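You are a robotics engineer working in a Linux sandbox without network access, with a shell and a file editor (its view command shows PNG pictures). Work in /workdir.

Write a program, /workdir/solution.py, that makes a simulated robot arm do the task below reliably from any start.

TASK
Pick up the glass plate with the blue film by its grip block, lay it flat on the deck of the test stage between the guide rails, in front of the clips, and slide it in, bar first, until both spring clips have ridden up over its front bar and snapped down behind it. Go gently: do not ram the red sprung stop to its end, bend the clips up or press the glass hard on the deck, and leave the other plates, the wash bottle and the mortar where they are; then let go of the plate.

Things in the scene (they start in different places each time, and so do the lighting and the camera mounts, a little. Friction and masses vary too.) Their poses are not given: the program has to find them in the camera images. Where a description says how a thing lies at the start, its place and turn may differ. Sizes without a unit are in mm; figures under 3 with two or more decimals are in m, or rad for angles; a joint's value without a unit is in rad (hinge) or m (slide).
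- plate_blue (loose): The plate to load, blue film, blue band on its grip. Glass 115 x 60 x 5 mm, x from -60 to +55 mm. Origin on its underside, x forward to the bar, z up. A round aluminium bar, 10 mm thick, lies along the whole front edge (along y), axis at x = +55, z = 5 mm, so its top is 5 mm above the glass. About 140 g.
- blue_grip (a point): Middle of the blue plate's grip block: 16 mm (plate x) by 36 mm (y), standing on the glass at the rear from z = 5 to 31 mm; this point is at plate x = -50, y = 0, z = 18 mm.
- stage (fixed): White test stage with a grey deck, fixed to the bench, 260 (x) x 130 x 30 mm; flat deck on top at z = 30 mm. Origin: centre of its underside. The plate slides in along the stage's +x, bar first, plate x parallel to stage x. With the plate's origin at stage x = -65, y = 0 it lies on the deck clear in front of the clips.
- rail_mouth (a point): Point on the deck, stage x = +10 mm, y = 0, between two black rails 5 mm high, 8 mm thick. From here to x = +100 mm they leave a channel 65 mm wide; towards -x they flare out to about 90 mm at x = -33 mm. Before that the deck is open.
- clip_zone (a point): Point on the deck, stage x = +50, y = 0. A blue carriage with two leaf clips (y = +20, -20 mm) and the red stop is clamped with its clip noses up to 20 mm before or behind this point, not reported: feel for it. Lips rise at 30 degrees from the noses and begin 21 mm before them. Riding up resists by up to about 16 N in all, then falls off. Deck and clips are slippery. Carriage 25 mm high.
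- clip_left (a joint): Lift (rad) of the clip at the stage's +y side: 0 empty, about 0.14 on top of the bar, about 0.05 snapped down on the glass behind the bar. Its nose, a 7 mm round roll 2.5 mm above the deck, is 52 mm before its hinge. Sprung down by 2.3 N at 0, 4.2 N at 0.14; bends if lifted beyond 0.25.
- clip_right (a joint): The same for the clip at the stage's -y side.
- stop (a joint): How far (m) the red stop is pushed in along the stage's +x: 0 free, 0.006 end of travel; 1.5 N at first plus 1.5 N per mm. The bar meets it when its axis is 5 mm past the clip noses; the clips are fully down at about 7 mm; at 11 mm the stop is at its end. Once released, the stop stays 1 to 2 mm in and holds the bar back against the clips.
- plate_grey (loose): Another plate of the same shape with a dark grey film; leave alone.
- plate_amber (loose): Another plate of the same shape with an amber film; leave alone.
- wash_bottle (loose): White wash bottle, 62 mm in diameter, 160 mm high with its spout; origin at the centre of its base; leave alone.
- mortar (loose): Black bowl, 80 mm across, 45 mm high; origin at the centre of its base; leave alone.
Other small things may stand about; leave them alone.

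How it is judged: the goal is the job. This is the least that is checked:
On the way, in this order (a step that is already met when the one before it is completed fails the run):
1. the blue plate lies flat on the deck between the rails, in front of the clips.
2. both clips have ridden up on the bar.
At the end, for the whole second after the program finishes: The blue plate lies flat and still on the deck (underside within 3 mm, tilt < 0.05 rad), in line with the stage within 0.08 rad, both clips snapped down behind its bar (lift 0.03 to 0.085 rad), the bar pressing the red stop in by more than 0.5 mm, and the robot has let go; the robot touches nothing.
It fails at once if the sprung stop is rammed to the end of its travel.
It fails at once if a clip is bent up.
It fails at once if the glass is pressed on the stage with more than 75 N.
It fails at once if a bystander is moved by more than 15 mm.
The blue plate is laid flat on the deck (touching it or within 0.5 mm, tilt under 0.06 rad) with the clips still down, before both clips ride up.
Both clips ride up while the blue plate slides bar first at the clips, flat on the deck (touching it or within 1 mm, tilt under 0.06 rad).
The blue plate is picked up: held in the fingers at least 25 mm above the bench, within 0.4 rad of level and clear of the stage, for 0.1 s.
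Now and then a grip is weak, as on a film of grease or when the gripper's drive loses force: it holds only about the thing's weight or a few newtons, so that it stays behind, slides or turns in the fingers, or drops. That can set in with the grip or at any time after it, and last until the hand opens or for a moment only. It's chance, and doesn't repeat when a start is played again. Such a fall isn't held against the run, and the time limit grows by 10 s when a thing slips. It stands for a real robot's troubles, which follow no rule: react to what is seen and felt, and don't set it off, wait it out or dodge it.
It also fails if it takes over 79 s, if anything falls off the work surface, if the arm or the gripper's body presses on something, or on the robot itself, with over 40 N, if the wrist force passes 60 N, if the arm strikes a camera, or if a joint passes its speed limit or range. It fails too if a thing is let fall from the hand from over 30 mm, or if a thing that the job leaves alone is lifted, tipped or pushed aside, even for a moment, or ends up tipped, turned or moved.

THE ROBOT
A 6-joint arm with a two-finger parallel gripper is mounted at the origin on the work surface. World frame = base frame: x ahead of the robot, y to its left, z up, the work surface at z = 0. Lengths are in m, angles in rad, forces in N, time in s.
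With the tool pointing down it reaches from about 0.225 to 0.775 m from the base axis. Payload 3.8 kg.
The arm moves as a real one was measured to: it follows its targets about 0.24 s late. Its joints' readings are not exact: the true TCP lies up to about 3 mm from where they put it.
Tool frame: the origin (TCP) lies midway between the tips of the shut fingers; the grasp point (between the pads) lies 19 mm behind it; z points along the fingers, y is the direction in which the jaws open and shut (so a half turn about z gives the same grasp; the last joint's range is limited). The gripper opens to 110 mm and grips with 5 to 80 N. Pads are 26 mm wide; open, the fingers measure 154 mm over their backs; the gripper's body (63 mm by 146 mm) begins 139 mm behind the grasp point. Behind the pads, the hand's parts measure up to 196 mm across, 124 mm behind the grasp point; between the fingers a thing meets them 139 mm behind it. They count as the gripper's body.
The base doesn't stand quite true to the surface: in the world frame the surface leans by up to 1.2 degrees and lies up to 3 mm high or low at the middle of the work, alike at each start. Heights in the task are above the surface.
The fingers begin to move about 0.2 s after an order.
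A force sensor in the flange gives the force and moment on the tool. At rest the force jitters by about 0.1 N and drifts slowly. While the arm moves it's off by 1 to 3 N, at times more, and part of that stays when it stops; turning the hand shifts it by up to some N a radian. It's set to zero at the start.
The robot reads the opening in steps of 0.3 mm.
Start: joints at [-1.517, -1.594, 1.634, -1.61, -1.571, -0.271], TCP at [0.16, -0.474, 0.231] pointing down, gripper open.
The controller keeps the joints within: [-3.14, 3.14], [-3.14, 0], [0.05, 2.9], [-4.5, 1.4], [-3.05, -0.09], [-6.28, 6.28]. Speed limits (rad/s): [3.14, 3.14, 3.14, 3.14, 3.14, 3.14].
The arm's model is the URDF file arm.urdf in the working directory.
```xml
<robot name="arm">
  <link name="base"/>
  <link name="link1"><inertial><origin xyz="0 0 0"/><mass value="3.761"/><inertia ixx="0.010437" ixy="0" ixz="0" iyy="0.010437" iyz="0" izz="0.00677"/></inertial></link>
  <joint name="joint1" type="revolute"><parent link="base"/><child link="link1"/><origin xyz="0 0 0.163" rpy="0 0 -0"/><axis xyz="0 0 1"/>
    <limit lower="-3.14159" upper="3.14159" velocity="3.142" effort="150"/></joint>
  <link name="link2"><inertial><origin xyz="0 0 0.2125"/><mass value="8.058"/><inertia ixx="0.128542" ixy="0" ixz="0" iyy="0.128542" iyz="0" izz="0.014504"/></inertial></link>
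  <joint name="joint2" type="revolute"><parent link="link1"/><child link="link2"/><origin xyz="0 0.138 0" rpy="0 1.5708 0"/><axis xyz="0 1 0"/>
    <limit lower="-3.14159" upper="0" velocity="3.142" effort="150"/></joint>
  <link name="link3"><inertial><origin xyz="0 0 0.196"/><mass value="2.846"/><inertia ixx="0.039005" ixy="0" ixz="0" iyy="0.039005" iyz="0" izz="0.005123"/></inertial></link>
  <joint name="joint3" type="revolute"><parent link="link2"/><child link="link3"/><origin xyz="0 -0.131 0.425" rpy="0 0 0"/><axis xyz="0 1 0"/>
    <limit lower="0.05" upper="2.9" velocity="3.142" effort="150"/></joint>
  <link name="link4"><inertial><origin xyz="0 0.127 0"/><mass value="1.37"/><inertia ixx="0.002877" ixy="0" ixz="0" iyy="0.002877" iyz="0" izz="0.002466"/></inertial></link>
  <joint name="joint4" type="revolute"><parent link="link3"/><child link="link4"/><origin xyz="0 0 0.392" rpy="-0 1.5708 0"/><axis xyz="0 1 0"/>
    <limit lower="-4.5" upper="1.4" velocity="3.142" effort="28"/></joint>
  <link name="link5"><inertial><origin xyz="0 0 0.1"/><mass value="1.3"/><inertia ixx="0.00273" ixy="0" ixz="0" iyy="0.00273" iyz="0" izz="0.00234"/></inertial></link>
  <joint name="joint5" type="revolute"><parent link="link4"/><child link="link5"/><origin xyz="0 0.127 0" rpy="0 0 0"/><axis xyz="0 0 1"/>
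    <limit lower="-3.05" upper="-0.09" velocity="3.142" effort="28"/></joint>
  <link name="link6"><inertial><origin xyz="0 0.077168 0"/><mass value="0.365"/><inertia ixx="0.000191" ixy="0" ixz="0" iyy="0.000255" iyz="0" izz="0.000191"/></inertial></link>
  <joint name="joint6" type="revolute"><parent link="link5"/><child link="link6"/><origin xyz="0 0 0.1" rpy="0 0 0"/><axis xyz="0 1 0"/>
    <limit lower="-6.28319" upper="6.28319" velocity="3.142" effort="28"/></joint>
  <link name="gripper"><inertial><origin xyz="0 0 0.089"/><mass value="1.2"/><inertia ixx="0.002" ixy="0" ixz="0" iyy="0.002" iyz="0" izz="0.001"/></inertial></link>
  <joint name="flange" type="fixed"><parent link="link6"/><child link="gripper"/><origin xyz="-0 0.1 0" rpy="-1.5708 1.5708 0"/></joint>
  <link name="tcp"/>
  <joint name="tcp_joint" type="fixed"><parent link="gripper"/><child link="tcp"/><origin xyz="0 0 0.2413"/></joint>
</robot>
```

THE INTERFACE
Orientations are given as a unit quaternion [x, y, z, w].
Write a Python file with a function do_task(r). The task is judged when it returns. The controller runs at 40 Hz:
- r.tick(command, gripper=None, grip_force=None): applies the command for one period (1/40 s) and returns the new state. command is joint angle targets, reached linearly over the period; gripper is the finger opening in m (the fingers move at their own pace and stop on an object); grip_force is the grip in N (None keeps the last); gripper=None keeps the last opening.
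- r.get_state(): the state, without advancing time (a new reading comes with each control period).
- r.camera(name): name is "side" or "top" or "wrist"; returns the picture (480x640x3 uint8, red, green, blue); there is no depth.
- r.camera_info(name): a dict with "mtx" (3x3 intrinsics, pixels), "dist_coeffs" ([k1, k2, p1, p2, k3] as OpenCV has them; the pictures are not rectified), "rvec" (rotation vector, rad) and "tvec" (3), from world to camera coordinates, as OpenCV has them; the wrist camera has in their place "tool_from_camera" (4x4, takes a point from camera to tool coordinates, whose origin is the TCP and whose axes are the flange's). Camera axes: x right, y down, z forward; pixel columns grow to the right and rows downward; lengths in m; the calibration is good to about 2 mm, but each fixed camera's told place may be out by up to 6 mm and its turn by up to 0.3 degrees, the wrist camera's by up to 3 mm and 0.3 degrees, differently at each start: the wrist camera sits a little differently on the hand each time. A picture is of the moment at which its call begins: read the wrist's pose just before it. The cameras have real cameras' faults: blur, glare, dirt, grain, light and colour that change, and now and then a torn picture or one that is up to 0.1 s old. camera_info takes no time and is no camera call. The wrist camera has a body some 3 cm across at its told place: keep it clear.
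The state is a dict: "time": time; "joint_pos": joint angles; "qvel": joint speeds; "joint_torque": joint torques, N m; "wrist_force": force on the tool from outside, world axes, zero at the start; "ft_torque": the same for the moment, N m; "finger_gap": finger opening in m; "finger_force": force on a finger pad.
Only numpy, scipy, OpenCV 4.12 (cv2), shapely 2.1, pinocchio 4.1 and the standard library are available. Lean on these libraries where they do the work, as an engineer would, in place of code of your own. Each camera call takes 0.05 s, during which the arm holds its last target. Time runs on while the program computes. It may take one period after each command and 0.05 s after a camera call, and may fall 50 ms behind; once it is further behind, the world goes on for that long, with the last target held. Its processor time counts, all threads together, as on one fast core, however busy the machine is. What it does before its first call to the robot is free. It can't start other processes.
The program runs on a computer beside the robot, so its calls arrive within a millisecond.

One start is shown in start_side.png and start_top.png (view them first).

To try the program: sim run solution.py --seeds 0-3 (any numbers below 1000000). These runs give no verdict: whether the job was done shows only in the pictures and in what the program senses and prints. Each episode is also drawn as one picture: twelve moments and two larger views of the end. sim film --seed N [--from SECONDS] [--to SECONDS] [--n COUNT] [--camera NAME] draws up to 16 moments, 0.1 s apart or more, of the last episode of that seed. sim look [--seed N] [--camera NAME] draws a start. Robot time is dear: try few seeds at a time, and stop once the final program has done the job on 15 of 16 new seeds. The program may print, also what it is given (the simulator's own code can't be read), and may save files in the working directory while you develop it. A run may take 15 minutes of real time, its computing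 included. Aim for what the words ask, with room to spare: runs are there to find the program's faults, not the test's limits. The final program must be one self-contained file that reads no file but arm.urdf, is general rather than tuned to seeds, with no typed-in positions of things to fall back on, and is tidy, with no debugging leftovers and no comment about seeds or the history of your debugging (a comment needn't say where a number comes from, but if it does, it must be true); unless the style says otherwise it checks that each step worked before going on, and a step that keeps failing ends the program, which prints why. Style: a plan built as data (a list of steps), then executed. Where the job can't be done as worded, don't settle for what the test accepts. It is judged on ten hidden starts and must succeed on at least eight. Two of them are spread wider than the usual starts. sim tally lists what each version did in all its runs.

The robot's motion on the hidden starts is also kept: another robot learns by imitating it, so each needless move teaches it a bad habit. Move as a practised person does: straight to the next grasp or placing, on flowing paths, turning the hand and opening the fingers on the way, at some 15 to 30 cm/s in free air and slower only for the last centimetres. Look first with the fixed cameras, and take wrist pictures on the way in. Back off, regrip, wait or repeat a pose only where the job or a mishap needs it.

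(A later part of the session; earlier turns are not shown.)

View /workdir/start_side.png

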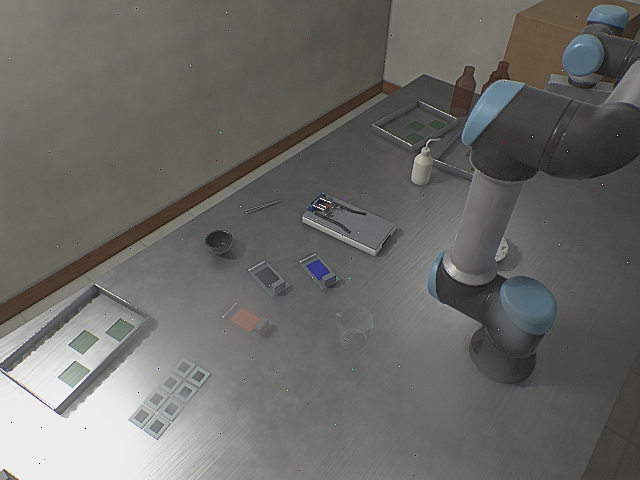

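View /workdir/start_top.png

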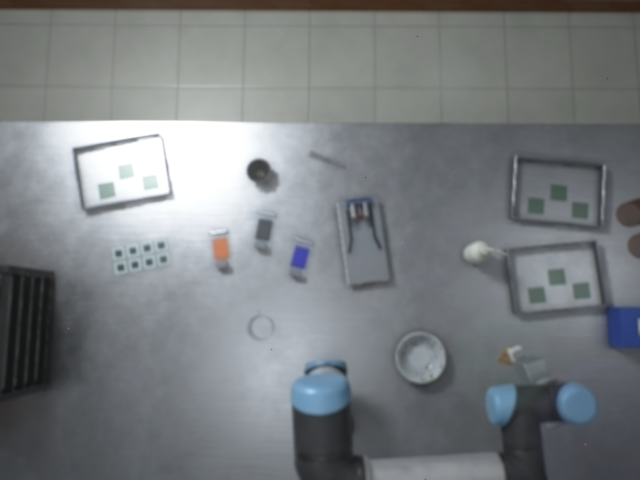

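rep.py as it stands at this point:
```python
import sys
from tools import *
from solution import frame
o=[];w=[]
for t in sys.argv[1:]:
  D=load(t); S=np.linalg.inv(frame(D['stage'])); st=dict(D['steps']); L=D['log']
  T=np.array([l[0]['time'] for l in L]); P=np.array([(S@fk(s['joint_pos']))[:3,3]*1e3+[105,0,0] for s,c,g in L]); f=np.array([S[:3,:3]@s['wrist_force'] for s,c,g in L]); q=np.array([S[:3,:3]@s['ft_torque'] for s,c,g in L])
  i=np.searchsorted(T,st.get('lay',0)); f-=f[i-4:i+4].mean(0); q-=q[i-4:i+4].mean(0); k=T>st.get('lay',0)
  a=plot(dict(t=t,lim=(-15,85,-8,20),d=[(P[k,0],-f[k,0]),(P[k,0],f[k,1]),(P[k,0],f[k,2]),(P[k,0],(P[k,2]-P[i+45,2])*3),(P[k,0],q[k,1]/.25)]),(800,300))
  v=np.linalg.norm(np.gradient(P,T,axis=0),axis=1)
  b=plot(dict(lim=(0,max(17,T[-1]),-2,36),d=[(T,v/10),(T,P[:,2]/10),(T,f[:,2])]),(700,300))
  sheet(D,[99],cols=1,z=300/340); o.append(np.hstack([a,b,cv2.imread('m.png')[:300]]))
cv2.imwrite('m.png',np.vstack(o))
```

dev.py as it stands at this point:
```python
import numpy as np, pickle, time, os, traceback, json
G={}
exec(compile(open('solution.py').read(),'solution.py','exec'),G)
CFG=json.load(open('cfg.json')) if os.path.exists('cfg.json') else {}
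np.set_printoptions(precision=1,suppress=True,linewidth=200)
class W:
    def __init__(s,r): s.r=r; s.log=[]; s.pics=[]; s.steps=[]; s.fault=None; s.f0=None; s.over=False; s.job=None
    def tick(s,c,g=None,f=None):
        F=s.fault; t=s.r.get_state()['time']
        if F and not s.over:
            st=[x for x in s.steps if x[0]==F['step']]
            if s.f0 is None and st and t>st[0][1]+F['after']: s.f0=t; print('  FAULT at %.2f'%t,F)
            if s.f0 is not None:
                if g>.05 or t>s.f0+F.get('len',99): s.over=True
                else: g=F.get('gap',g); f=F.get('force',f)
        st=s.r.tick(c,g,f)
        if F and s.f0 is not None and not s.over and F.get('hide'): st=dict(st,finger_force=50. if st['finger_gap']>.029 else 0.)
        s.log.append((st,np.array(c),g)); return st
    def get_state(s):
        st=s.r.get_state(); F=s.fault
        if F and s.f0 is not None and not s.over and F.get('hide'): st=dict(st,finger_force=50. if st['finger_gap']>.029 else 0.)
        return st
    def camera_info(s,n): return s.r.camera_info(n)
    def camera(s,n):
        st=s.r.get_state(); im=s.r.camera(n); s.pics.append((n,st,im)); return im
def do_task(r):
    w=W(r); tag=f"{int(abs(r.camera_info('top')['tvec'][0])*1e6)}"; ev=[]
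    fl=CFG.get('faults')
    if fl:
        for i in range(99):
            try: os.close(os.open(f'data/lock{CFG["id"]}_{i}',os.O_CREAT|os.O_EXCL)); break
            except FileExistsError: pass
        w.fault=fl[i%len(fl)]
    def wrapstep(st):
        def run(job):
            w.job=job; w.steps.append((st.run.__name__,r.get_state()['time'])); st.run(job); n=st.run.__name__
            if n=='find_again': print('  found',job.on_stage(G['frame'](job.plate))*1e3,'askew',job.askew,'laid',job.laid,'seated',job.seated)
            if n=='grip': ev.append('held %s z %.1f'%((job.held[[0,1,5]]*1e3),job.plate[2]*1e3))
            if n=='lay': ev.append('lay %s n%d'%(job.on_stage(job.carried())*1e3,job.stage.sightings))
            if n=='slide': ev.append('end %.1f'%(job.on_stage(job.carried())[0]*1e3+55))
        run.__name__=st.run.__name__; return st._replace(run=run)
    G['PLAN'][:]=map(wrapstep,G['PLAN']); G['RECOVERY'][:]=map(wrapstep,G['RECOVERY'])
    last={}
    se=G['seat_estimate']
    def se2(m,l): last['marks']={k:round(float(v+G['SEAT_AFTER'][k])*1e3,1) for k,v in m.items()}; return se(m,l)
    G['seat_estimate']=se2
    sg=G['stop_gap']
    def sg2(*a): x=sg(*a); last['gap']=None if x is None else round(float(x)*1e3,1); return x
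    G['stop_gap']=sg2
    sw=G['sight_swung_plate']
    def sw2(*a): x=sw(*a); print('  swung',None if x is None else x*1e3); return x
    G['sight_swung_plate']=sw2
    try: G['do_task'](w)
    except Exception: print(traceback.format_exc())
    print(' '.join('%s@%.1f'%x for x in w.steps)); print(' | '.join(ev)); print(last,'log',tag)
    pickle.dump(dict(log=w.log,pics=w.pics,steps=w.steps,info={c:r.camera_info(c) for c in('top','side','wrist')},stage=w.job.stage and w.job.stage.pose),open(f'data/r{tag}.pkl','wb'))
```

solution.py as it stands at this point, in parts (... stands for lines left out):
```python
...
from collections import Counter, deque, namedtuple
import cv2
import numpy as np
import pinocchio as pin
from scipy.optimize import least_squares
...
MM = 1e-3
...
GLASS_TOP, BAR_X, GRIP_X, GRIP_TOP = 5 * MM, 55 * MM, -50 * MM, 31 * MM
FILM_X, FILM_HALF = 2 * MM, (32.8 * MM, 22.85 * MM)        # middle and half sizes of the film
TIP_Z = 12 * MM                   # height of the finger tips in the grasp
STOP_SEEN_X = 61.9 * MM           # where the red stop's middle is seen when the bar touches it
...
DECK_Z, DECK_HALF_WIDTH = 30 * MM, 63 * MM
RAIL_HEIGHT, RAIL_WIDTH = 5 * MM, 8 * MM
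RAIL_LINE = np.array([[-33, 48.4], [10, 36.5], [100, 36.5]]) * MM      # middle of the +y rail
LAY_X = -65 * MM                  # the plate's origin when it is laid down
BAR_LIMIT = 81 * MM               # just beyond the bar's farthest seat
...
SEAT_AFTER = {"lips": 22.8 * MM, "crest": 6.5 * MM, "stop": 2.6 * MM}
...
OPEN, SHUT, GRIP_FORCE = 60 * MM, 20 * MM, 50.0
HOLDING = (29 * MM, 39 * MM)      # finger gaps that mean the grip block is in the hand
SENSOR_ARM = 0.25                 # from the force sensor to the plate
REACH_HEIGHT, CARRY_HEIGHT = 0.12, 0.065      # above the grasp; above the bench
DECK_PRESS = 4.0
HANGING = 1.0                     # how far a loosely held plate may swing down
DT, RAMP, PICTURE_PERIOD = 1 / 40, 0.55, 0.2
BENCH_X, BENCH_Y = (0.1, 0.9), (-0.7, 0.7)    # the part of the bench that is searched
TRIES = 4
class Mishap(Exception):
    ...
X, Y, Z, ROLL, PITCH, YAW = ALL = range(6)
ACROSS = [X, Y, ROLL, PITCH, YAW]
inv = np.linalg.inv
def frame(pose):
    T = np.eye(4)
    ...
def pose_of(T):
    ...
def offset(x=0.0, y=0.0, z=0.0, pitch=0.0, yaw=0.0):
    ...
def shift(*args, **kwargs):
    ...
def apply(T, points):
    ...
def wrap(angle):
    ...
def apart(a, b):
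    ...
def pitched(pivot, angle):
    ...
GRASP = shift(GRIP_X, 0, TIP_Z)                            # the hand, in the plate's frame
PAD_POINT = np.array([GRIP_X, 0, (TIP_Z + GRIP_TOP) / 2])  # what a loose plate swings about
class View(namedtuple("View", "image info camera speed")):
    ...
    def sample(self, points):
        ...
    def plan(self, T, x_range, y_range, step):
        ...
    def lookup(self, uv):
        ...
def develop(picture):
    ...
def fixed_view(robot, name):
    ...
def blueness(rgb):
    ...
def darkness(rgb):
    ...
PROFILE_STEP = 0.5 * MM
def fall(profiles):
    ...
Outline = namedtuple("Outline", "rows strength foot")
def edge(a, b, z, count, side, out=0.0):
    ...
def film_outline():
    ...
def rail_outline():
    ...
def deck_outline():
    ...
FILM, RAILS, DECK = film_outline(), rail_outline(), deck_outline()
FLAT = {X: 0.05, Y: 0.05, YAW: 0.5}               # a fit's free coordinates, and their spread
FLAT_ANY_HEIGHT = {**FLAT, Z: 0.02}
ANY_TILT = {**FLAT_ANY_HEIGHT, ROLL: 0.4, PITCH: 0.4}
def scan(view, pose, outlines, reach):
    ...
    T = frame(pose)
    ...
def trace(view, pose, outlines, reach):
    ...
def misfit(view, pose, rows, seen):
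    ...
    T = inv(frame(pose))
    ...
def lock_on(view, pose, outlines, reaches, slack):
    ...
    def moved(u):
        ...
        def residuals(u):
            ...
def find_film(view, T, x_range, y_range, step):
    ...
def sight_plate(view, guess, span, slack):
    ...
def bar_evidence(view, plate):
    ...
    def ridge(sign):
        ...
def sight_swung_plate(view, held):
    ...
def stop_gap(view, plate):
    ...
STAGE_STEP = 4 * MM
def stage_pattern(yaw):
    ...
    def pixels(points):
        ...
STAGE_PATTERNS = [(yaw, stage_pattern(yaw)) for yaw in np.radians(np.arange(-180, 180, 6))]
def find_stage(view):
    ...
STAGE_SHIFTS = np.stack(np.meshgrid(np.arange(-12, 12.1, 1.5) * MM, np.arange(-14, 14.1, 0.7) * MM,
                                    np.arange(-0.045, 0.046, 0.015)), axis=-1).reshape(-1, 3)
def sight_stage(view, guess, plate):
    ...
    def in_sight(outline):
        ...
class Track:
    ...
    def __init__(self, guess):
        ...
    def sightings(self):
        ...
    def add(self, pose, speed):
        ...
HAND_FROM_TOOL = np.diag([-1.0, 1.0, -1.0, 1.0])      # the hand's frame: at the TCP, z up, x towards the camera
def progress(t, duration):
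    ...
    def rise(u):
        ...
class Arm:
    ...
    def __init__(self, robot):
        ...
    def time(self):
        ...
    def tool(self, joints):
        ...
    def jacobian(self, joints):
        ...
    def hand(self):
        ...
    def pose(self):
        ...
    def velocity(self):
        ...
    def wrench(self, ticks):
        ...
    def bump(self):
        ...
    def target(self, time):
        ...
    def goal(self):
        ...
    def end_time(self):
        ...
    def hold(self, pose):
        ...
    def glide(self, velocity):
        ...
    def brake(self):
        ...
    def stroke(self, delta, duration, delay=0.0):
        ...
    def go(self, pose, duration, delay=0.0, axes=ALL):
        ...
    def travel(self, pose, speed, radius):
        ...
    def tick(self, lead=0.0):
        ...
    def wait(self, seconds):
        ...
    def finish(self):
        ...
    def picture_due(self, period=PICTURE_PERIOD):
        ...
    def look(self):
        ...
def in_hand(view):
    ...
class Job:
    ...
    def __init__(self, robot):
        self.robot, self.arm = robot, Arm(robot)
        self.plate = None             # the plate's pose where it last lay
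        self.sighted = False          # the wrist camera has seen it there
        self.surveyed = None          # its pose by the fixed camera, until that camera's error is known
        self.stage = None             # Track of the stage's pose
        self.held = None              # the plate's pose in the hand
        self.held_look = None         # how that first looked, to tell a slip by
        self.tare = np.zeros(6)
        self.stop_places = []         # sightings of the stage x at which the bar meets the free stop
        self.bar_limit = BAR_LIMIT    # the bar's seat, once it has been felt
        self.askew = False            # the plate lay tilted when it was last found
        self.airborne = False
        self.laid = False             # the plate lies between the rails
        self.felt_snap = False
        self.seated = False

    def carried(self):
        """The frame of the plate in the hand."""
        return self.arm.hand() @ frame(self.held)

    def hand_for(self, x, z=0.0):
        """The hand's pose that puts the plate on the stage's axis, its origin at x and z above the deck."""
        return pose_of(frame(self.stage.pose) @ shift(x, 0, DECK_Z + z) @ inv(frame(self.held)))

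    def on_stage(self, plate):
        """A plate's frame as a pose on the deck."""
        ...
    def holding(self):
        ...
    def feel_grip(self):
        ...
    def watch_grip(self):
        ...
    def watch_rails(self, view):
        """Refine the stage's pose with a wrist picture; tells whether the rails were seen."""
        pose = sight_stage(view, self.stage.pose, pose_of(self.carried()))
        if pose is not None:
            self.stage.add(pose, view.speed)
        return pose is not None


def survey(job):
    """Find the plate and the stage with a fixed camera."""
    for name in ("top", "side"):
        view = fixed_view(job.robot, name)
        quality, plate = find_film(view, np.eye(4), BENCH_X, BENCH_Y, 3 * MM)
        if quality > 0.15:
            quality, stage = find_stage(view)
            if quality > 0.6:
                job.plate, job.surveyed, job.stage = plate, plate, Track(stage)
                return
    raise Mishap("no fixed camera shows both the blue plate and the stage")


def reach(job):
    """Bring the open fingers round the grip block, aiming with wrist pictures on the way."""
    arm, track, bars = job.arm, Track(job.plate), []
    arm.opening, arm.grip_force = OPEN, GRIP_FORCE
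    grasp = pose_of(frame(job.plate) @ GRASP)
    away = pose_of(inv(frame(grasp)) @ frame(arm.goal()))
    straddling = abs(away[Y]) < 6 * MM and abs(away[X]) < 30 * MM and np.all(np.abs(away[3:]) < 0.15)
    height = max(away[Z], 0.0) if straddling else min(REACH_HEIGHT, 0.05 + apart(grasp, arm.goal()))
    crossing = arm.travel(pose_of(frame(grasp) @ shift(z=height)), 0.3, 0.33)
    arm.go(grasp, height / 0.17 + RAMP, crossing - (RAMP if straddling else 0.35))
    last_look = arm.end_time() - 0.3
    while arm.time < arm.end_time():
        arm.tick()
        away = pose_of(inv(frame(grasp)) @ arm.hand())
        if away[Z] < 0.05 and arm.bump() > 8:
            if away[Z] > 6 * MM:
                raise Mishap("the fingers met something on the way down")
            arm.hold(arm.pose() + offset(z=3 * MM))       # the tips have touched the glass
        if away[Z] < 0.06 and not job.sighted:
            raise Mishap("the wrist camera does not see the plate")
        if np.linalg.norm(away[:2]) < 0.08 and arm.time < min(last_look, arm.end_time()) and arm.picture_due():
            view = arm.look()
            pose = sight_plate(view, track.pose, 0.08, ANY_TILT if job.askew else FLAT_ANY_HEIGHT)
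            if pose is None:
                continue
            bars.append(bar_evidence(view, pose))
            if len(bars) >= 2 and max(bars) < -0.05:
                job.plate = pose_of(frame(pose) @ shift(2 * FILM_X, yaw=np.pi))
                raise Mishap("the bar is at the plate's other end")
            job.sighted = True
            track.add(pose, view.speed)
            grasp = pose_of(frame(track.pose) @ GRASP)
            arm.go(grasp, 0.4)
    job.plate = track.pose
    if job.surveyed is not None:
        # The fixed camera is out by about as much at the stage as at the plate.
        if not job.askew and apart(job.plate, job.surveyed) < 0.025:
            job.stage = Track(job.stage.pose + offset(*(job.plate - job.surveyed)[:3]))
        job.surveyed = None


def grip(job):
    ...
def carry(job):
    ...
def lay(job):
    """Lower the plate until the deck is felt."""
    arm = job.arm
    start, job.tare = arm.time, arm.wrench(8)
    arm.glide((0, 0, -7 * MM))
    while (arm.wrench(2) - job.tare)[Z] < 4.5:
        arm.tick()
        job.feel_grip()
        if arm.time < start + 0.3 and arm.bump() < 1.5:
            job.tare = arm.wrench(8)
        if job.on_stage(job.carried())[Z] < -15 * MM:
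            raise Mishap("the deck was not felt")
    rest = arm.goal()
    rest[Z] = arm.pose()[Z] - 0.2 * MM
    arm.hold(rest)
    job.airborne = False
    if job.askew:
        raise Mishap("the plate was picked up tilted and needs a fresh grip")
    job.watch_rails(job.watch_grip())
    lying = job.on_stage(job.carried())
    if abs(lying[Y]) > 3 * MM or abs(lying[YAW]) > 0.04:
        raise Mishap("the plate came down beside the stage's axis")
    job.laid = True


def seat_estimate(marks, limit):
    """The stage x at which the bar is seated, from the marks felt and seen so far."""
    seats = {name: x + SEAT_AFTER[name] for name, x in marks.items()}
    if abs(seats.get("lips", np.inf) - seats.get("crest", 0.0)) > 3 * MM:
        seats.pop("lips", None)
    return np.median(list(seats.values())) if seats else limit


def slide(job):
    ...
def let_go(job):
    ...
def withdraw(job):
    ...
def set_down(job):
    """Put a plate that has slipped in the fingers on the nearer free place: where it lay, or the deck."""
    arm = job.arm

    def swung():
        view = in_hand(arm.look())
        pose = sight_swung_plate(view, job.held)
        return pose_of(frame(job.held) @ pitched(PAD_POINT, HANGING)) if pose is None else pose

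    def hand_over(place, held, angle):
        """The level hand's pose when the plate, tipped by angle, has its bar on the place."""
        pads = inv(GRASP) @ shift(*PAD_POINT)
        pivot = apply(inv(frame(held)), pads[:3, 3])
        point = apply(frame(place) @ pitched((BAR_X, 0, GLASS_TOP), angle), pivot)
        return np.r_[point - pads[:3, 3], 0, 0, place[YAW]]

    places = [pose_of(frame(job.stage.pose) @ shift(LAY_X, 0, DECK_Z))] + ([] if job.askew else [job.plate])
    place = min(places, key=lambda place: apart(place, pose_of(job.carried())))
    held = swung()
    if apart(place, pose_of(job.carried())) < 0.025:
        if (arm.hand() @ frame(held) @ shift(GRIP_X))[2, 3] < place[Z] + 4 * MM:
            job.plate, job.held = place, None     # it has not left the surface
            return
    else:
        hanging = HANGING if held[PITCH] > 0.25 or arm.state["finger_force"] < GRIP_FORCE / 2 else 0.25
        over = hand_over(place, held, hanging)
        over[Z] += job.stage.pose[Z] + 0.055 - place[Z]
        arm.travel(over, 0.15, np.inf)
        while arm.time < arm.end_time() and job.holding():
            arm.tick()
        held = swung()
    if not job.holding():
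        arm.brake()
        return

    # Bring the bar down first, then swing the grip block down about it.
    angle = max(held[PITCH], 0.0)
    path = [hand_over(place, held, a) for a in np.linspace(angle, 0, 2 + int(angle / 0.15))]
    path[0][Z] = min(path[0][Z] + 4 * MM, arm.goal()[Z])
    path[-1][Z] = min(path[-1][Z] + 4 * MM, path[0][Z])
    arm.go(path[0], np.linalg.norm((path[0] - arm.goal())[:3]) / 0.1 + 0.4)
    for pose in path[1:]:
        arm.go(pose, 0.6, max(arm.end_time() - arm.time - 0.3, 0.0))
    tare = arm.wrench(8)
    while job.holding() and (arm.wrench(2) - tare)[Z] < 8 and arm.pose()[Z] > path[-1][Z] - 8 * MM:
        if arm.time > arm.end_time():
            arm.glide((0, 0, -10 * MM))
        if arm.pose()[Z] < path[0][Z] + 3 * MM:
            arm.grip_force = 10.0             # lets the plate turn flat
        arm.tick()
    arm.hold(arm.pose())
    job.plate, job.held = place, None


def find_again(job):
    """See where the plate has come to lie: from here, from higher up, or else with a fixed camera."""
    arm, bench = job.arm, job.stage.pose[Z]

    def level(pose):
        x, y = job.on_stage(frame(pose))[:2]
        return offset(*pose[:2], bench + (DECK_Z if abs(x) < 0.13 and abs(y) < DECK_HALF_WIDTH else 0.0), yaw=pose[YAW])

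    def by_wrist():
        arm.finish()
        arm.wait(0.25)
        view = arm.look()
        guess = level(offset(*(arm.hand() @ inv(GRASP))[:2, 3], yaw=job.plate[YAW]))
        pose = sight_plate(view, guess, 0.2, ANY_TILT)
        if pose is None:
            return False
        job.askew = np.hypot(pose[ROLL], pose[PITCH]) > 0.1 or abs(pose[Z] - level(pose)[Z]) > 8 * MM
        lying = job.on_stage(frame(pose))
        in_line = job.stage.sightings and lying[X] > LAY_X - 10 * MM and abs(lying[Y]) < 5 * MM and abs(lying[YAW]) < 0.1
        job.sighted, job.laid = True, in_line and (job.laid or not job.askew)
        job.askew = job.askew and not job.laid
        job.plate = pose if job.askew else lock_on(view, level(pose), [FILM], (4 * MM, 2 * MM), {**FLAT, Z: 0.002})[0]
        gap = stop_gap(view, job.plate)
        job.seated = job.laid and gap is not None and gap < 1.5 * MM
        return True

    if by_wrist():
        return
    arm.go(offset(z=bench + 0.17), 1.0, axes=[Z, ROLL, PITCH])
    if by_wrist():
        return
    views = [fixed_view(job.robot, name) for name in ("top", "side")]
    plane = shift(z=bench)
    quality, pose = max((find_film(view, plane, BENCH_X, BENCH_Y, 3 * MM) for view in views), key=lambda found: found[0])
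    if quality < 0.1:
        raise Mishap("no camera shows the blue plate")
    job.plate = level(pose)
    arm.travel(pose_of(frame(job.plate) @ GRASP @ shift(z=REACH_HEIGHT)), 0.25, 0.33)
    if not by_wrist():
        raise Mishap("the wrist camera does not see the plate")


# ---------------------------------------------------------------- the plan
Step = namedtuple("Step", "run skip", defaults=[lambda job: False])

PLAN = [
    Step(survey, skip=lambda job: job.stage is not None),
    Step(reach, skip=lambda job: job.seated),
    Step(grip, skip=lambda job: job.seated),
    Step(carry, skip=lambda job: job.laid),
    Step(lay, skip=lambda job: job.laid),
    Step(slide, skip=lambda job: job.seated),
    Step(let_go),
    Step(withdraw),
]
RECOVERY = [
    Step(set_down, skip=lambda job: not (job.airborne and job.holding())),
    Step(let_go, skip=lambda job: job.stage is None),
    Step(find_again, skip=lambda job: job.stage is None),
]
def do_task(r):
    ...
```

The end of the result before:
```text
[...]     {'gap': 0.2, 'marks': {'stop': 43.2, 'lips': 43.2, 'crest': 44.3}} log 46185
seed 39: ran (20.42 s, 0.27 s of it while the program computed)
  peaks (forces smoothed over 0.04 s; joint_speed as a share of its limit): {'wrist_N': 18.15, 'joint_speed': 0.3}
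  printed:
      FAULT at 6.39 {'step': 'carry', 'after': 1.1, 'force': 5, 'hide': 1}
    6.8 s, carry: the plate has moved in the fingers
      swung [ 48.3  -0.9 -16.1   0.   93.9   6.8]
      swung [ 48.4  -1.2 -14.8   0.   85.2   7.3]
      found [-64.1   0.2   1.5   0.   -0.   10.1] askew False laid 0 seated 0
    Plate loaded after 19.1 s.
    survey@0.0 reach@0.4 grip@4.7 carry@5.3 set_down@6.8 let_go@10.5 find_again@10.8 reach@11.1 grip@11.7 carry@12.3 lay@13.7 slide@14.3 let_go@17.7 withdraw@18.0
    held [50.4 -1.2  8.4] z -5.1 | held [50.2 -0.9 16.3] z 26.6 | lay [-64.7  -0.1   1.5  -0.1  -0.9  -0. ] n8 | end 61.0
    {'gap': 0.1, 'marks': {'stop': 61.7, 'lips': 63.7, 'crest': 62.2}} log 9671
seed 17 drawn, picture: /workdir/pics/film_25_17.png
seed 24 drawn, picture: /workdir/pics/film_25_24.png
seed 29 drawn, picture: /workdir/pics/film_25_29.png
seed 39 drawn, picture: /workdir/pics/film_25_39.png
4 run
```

```bash
cd /workdir; python - <<'E'
s=open('solution.py').read()
a=s.index("def survey(job):"); b=s.index("def reach(job):")
s=s[:a]+'''def survey(job):
    """Find the plate and the stage from above; if that view is doubtful, try the side view too."""
    finds = []
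    for name in ("top", "side"):
        view = fixed_view(job.robot, name)
        film_quality, plate = find_film(view, np.eye(4), BENCH_X, BENCH_Y, 3 * MM)
        stage_quality, stage = find_stage(view)
        finds.append((min(film_quality / 0.15, stage_quality / 0.6), plate, stage))
        if finds[-1][0] > 1.27:
            break
    quality, plate, stage = max(finds, key=lambda find: find[0])
    if quality < 1:
        raise Mishap("no fixed camera shows both the blue plate and the stage")
    job.plate, job.surveyed, job.stage = plate, plate, Track(stage)


'''+s[b:]
s=s.replace("in_line = job.stage.sightings and lying[X] > LAY_X - 10 * MM and abs(lying[Y]) < 5 * MM and abs(lying[YAW]) < 0.1",
"in_line = (job.stage.sightings > 0 and lying[X] > LAY_X - 10 * MM\n                   and abs(lying[Y]) < 5 * MM and abs(lying[YAW]) < 0.1)")
open('solution.py','w').write(s)
d=open('dev.py').read()
d=d.replace("if s.f0 is None and st and t>st[0][1]+F['after']:","if s.f0 is None and st and t>st[0][1]+F.get('after',0) and s.job.held is not None and s.job.on_stage(s.job.carried())[1]<F.get('y',9):")
open('dev.py','w').write(d)
E
python rep.py 30399 30269 9671
cat > cfg.json <<'E'
{"id":3,"faults":[{"step":"carry","y":0.145,"gap":0.045,"len":0.4},{"step":"carry","y":0.10,"gap":0.045,"len":0.4},{"step":"carry","y":0.165,"gap":0.045,"len":0.4},{"step":"carry","y":0.26,"gap":0.045,"len":0.4}]}
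E
sim run dev.py --seeds 18,23,27,35 | cut -c1-300
```

View /workdir/m.png

```text
seed 18: ran (19.42 s, 0.3 s of it while the program computed)
  peaks (forces smoothed over 0.04 s; joint_speed as a share of its limit): {'wrist_N': 21.61, 'joint_speed': 0.3}
  printed:
      FAULT at 7.17 {'step': 'carry', 'y': 0.145, 'gap': 0.045, 'len': 0.4}
    7.5 s, carry: the plate is not in the fingers
      found [-66.   40.7  -0.1   0.   -0.  136.9] askew False laid False seated False
    Plate loaded after 18.1 s.
    survey@0.0 reach@0.3 grip@4.8 carry@5.3 let_go@7.5 find_again@7.8 reach@8.1 grip@9.7 carry@10.2 lay@11.8 slide@12.7 let_go@16.7 withdraw@17.0
    held [50.  -0.6  5. ] z 0.8 | held [50.  -0.7  5. ] z 30.6 | lay [-64.7   0.3  -0.5  -0.   -0.4   3.7] n8 | end 78.8
    {'gap': -0.2, 'marks': {'stop': 78.4, 'lips': 80.3, 'crest': 81.3}} log 20454
seed 23: ran (19.28 s, 0.26 s of it while the program computed)
  peaks (forces smoothed over 0.04 s; joint_speed as a share of its limit): {'wrist_N': 21.38, 'joint_speed': 0.29}
  printed:
      FAULT at 6.83 {'step': 'carry', 'y': 0.165, 'gap': 0.045, 'len': 0.4}
    7.1 s, carry: the plate is not in the fingers
      found [ -89.5  104.   -29.2    0.     0.  -129.2] askew False laid False seated False
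    Plate loaded after 18.0 s.
    survey@0.0 reach@0.3 grip@4.7 carry@5.3 let_go@7.1 find_again@7.4 reach@7.7 grip@9.7 carry@10.3 lay@12.2 slide@13.0 let_go@16.6 withdraw@16.9
    held [50.1 -0.6  4.6] z -1.4 | held [50.5 -0.3  6. ] z -1.1 | lay [-64.9   0.3  -0.5  -0.   -0.7  -6.3] n4 | end 63.9
    {'gap': 0.1, 'marks': {'stop': 64.9, 'lips': 64.6, 'crest': 65.6}} log 4233
seed 27: ran (24.7 s, 0.23 s of it while the program computed)
  peaks (forces smoothed over 0.04 s; joint_speed as a share of its limit): {'wrist_N': 16.84, 'joint_speed': 0.3}
  printed:
    6.2 s, carry: the plate has moved in the fingers
      swung [ 48.1  -1.2 -16.6   0.   92.8  26.1]
      found [-150.2  596.5  -28.9    0.    -0.   150.7] askew False laid False seated False
      FAULT at 11.90 {'step': 'carry', 'y': 0.26, 'gap': 0.045, 'len': 0.4}
    12.2 s, carry: the grip has gone weak
      swung [ 49.   -1.1 -26.7   0.   83.6  27.6]
      swung [48.2 -2.1 -7.5 -0.  95.6 45.6]
      found [-62.  150.2 -31.6   0.   -0.  264.1] askew False laid False seated False
    Plate loaded after 23.4 s.
    survey@0.0 reach@0.3 grip@4.9 carry@5.5 set_down@6.2 let_go@7.9 find_again@8.2 reach@8.6 grip@9.2 carry@9.7 set_down@12.2 let_go@12.3 find_again@12.6 reach@12.9 grip@14.3 carry@14.9 lay@16.9 slide@18.1 let_go@22.0 withdraw@22.3
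    held [50.2 -1.  26.7] z -5.7 | held [50.4 -1.2 24.6] z -4.2 | held [50.4 -1.  25.7] z -7.6 | lay [-64.9  -0.3  -3.   -0.4  -0.4   0. ] n5 | end 74.7
    {'gap': 0.3, 'marks': {'stop': 75.9, 'lips': 75.6, 'crest': 76.1}} log 13369
seed 35: ran (18.17 s, 0.25 s of it while the program computed)
  peaks (forces smoothed over 0.04 s; joint_speed as a share of its limit): {'wrist_N': 13.33, 'joint_speed': 0.3}
  printed:
      FAULT at 7.21 {'step': 'carry', 'y': 0.1, 'gap': 0.045, 'len': 0.4}
    7.5 s, carry: the plate is not in the fingers
      found [-58.5  24.1   0.5   0.   -0.   10.4] askew False laid False seated False
    Plate loaded after 16.8 s.
    survey@0.0 reach@0.2 grip@4.5 carry@5.1 let_go@7.5 find_again@7.8 reach@8.1 grip@9.7 carry@10.3 lay@11.8 slide@12.5 let_go@15.4 withdraw@15.7
    held [50.  -0.8  1.9] z -3.4 | held [50.  -0.2  1. ] z 27.4 | lay [-64.8  -0.2   0.1  -0.3  -0.3   4. ] n8 | end 42.6
    {'gap': 0.1, 'marks': {'stop': 42.5, 'lips': 40.6, 'crest': 44.0}} log 32512
seed 18 drawn, picture: /workdir/pics/film_29_18.png
seed 23 drawn, picture: /workdir/pics/film_29_23.png
seed 27 drawn, picture: /workdir/pics/film_29_27.png
seed 35 drawn, picture: /workdir/pics/film_29_35.png
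4 run
/workdir/rep.py:8: RuntimeWarning: Mean of empty slice.
  i=np.searchsorted(T,st.get('lay',0)); f-=f[i-4:i+4].mean(0); q-=q[i-4:i+4].mean(0); k=T>st.get('lay',0)
numpy/_core/_methods.py:136: RuntimeWarning: invalid value encountered in divide
  ret = um.true_divide(
/workdir/tools.py:16: RuntimeWarning: invalid value encountered in cast
  px=lambda x,y:np.c_[(np.asarray(x)-x0)/(x1-x0)*W,H-(np.asarray(y)-y0)/(y1-y0)*H].astype(np.int32)
```

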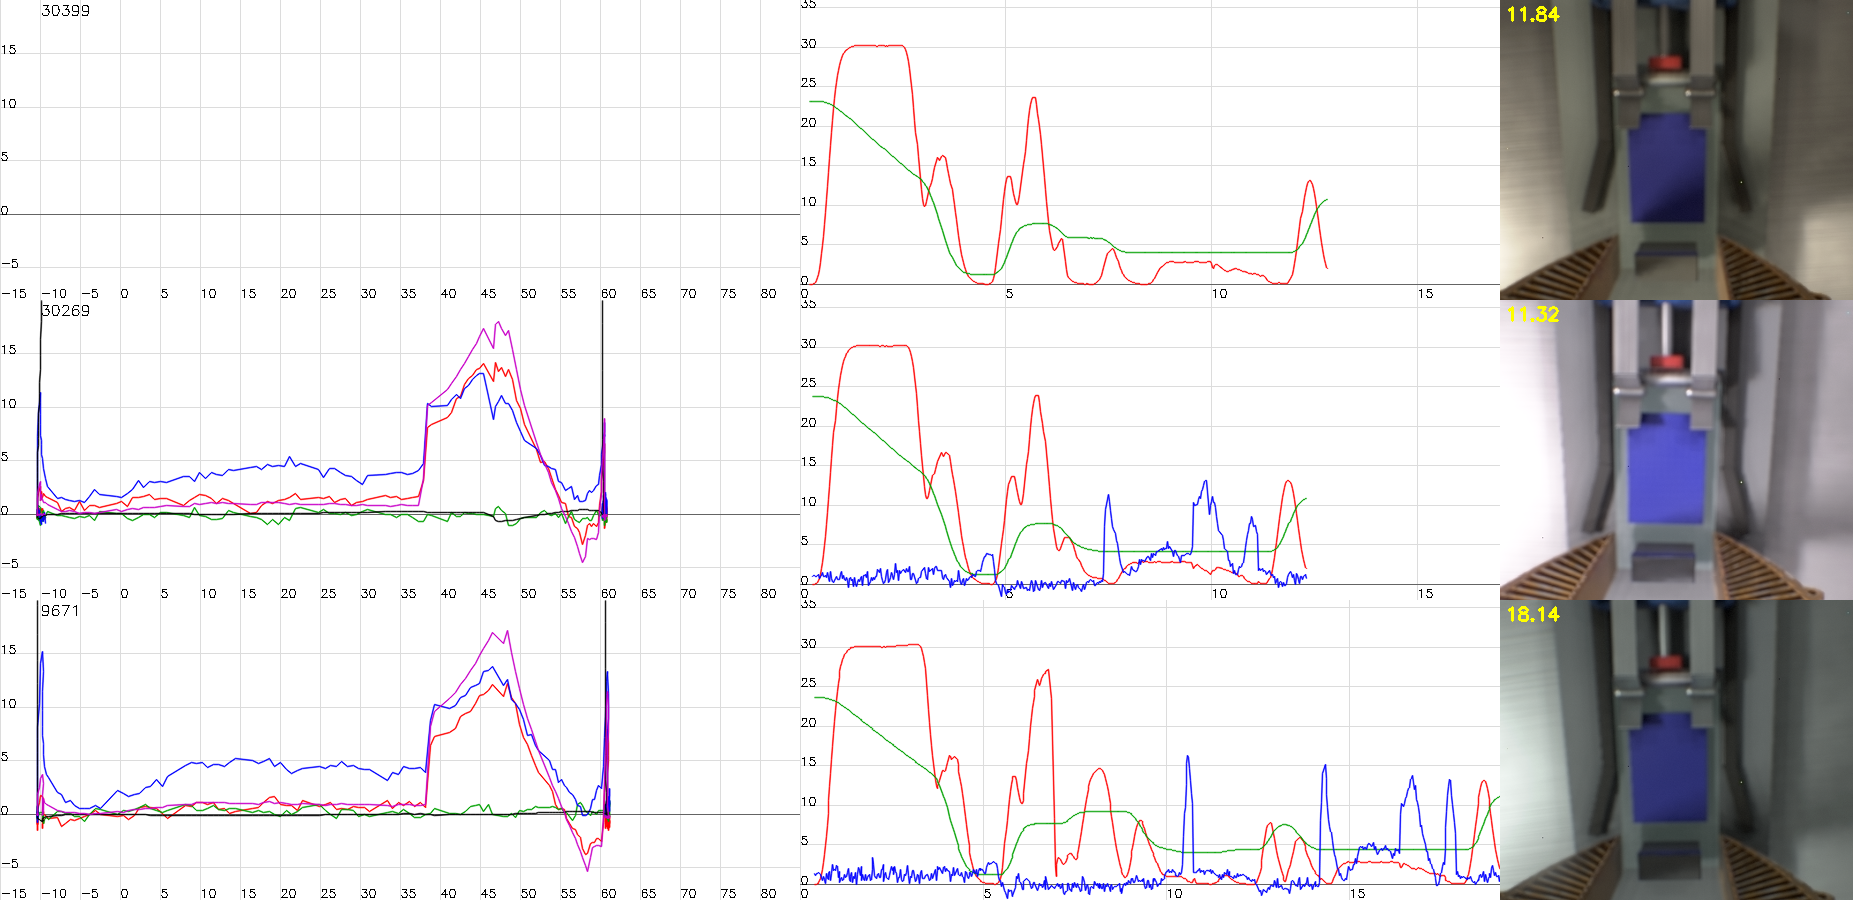

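```bash
cd /workdir; python - <<'E'
s=open('solution.py').read()
def rep(a,b):
    global s
    assert s.count(a)==1,a
    s=s.replace(a,b)
rep("""    if job.askew:
        raise Mishap("the plate was picked up tilted and needs a fresh grip")
""","")
rep("""        self.airborne = False
        self.laid""","""        self.fallen = False           # it has fallen, so it may not sit true in the hand
        self.airborne = False
        self.laid""")
rep('''def seat_estimate(''','''def loosen(job):
    """Let a plate that was picked up after a fall settle flat on the deck."""
    job.plate = pose_of(frame(job.stage.pose) @ shift(LAY_X, 0, DECK_Z))
    job.held, job.fallen, job.askew = None, False, False
    job.arm.opening = HOLDING[1] + 5 * MM
    job.arm.wait(0.3)


def seat_estimate(''')
rep("""    Step(slide, skip""","""    Step(loosen, skip=lambda job: not job.fallen),
    Step(grip, skip=lambda job: job.held is not None or job.seated),
    Step(slide, skip""")
rep("""        job.askew = job.askew and not job.laid
""","""        job.askew = job.askew and not job.laid
        job.fallen = not job.laid and (job.fallen or job.askew or apart(pose, job.plate) > 10 * MM)
""")
rep("""    places = [pose_of(frame(job.stage.pose) @ shift(LAY_X, 0, DECK_Z))] + ([] if job.askew else [job.plate])
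    place = min(places, key=lambda place: apart(place, pose_of(job.carried())))
    held = swung()
    if apart(place, pose_of(job.carried())) < 0.025:
        if (arm.hand() @ frame(held) @ shift(GRIP_X))[2, 3] < place[Z] + 4 * MM:
""","""    here, place = pose_of(job.carried()), job.lay_place()
    if apart(job.plate, here) < (0.025 if job.askew else apart(place, here)):
        place = job.plate
    held = swung()
    if apart(place, here) < 0.025:
        if (arm.hand() @ frame(held) @ shift(GRIP_X))[2, 3] < (frame(place) @ shift(GRIP_X))[2, 3] + 4 * MM:
""")
rep("job.plate = pose_of(frame(job.stage.pose) @ shift(LAY_X, 0, DECK_Z))\n","job.plate = job.lay_place()\n")
rep("""    def hand_for(self""","""    def lay_place(self):
        return pose_of(frame(self.stage.pose) @ shift(LAY_X, 0, DECK_Z))

    def hand_for(self""")
rep("""    job.plate = level(pose)
    arm.travel""","""    job.plate, job.fallen = level(pose), True
    arm.travel""")
rep("""    job.plate = level(pose)
""" if False else "    quality, pose = max((find_film","    quality, pose = max((find_film")
rep("""    plane = shift(z=bench)
""","""    plane = shift(z=bench)
""")
open('solution.py','w').write(s)
E
cat > cfg.json <<'E'
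{"id":4,"faults":[{"step":"carry","y":0.152,"gap":0.045,"len":0.4},{"step":"carry","y":0.157,"gap":0.045,"len":0.4},{"step":"carry","y":0.149,"gap":0.045,"len":0.4}]}
E
sim run dev.py --seeds 20,26,28 | cut -c1-330
```

```text
seed 20: ran (19.85 s, 0.12 s of it while the program computed)
  peaks (forces smoothed over 0.04 s; joint_speed as a share of its limit): {'wrist_N': 3.22, 'joint_speed': 0.29}
  printed:
      FAULT at 7.58 {'step': 'carry', 'y': 0.152, 'gap': 0.045, 'len': 0.4}
    7.8 s, carry: the plate is not in the fingers
      found [-60.3 146.6 -21.2  40.7 203.3 -26.3] askew True laid False seated False
    11.8 s, grip: the plate is not in the fingers
      found [-59.7 145.8 -20.   45.5 195.9 -29. ] askew True laid False seated False
    14.0 s, grip: the plate is not in the fingers
      found [-59.9 145.7 -20.2  15.7 210.1 -26.3] askew True laid False seated False
    16.3 s, grip: the plate is not in the fingers
      found [-59.9 145.8 -20.3  24.6 207.  -27.4] askew True laid False seated False
    18.6 s, grip: the plate is not in the fingers
    Giving up: grip failed 4 times.
    survey@0.0 reach@0.2 grip@4.8 carry@5.4 let_go@7.8 find_again@8.1 reach@8.4 grip@10.8 let_go@11.8 find_again@12.1 reach@12.4 grip@13.1 let_go@14.0 find_again@14.4 reach@14.7 grip@15.3 let_go@16.3 find_again@16.6 reach@16.9 grip@17.6
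    held [50.3 -0.4 -0.4] z -1.5
    {'gap': None} log 3123
seed 26: ran (20.36 s, 0.18 s of it while the program computed)
  peaks (forces smoothed over 0.04 s; joint_speed as a share of its limit): {'wrist_N': 3.57, 'joint_speed': 0.3}
  printed:
      FAULT at 8.01 {'step': 'carry', 'y': 0.149, 'gap': 0.045, 'len': 0.4}
    8.2 s, carry: the grip has gone weak
      swung [ 49.2   0.3 -18.2   0.  110.5  -7.2]
      swung None
      found [-33.8 144.1 -21.7  35.1 200.3 -21.8] askew True laid False seated False
    12.3 s, grip: the plate is not in the fingers
      found [-33.6 144.1 -21.  -23.5 188.2 -18.8] askew True laid False seated False
    14.6 s, grip: the plate is not in the fingers
      found [-33.8 144.1 -21.3 -15.9 199.6 -18.9] askew True laid False seated False
    16.8 s, grip: the plate is not in the fingers
      found [-33.8 144.2 -21.4 -15.2 198.2 -17.9] askew True laid False seated False
    19.1 s, grip: the plate is not in the fingers
    Giving up: grip failed 4 times.
    survey@0.0 reach@0.2 grip@4.6 carry@5.2 set_down@8.2 let_go@8.4 find_again@8.7 reach@9.0 grip@11.3 let_go@12.3 find_again@12.7 reach@13.0 grip@13.6 let_go@14.6 find_again@14.9 reach@15.2 grip@15.8 let_go@16.8 find_again@17.2 reach@17.5 grip@18.1
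    held [ 50.5  -0.1 -10.2] z -1.0
    {'gap': None} log 17152
seed 28: ran (19.91 s, 0.18 s of it while the program computed)
  peaks (forces smoothed over 0.04 s; joint_speed as a share of its limit): {'wrist_N': 25.45, 'joint_speed': 0.3}
  printed:
      FAULT at 7.48 {'step': 'carry', 'y': 0.157, 'gap': 0.045, 'len': 0.4}
    7.7 s, carry: the grip has gone weak
      swung [ 49.    0.6 -13.5   0.   26.3  -8. ]
      swung [ 47.8   2.4 -39.7   0.  155.5  16.9]
      found [ -74.8  110.9  -26.9    0.     0.  -103.4] askew False laid False seated False
    Plate loaded after 18.6 s.
    survey@0.0 reach@0.2 grip@4.8 carry@5.4 set_down@7.7 let_go@7.9 find_again@8.1 reach@8.5 grip@10.7 carry@11.2 lay@13.1 loosen@13.7 grip@14.0 slide@14.5 let_go@17.2 withdraw@17.5
    held [49.6  0.8 -2. ] z -9.4 | held [ 49.8   0.4 -13.2] z -6.9 | lay [-64.5   0.2   1.6  -0.1  -0.4   0.8] n4 | held [ 50.1   0.4 -12.2] z 20.6 | end 39.6
    {'gap': 0.2, 'marks': {'stop': 40.4, 'lips': 40.4, 'crest': 41.3}} log 29232
seed 20 drawn, picture: /workdir/pics/film_32_20.png
seed 26 drawn, picture: /workdir/pics/film_32_26.png
seed 28 drawn, picture: /workdir/pics/film_32_28.png
3 run
```

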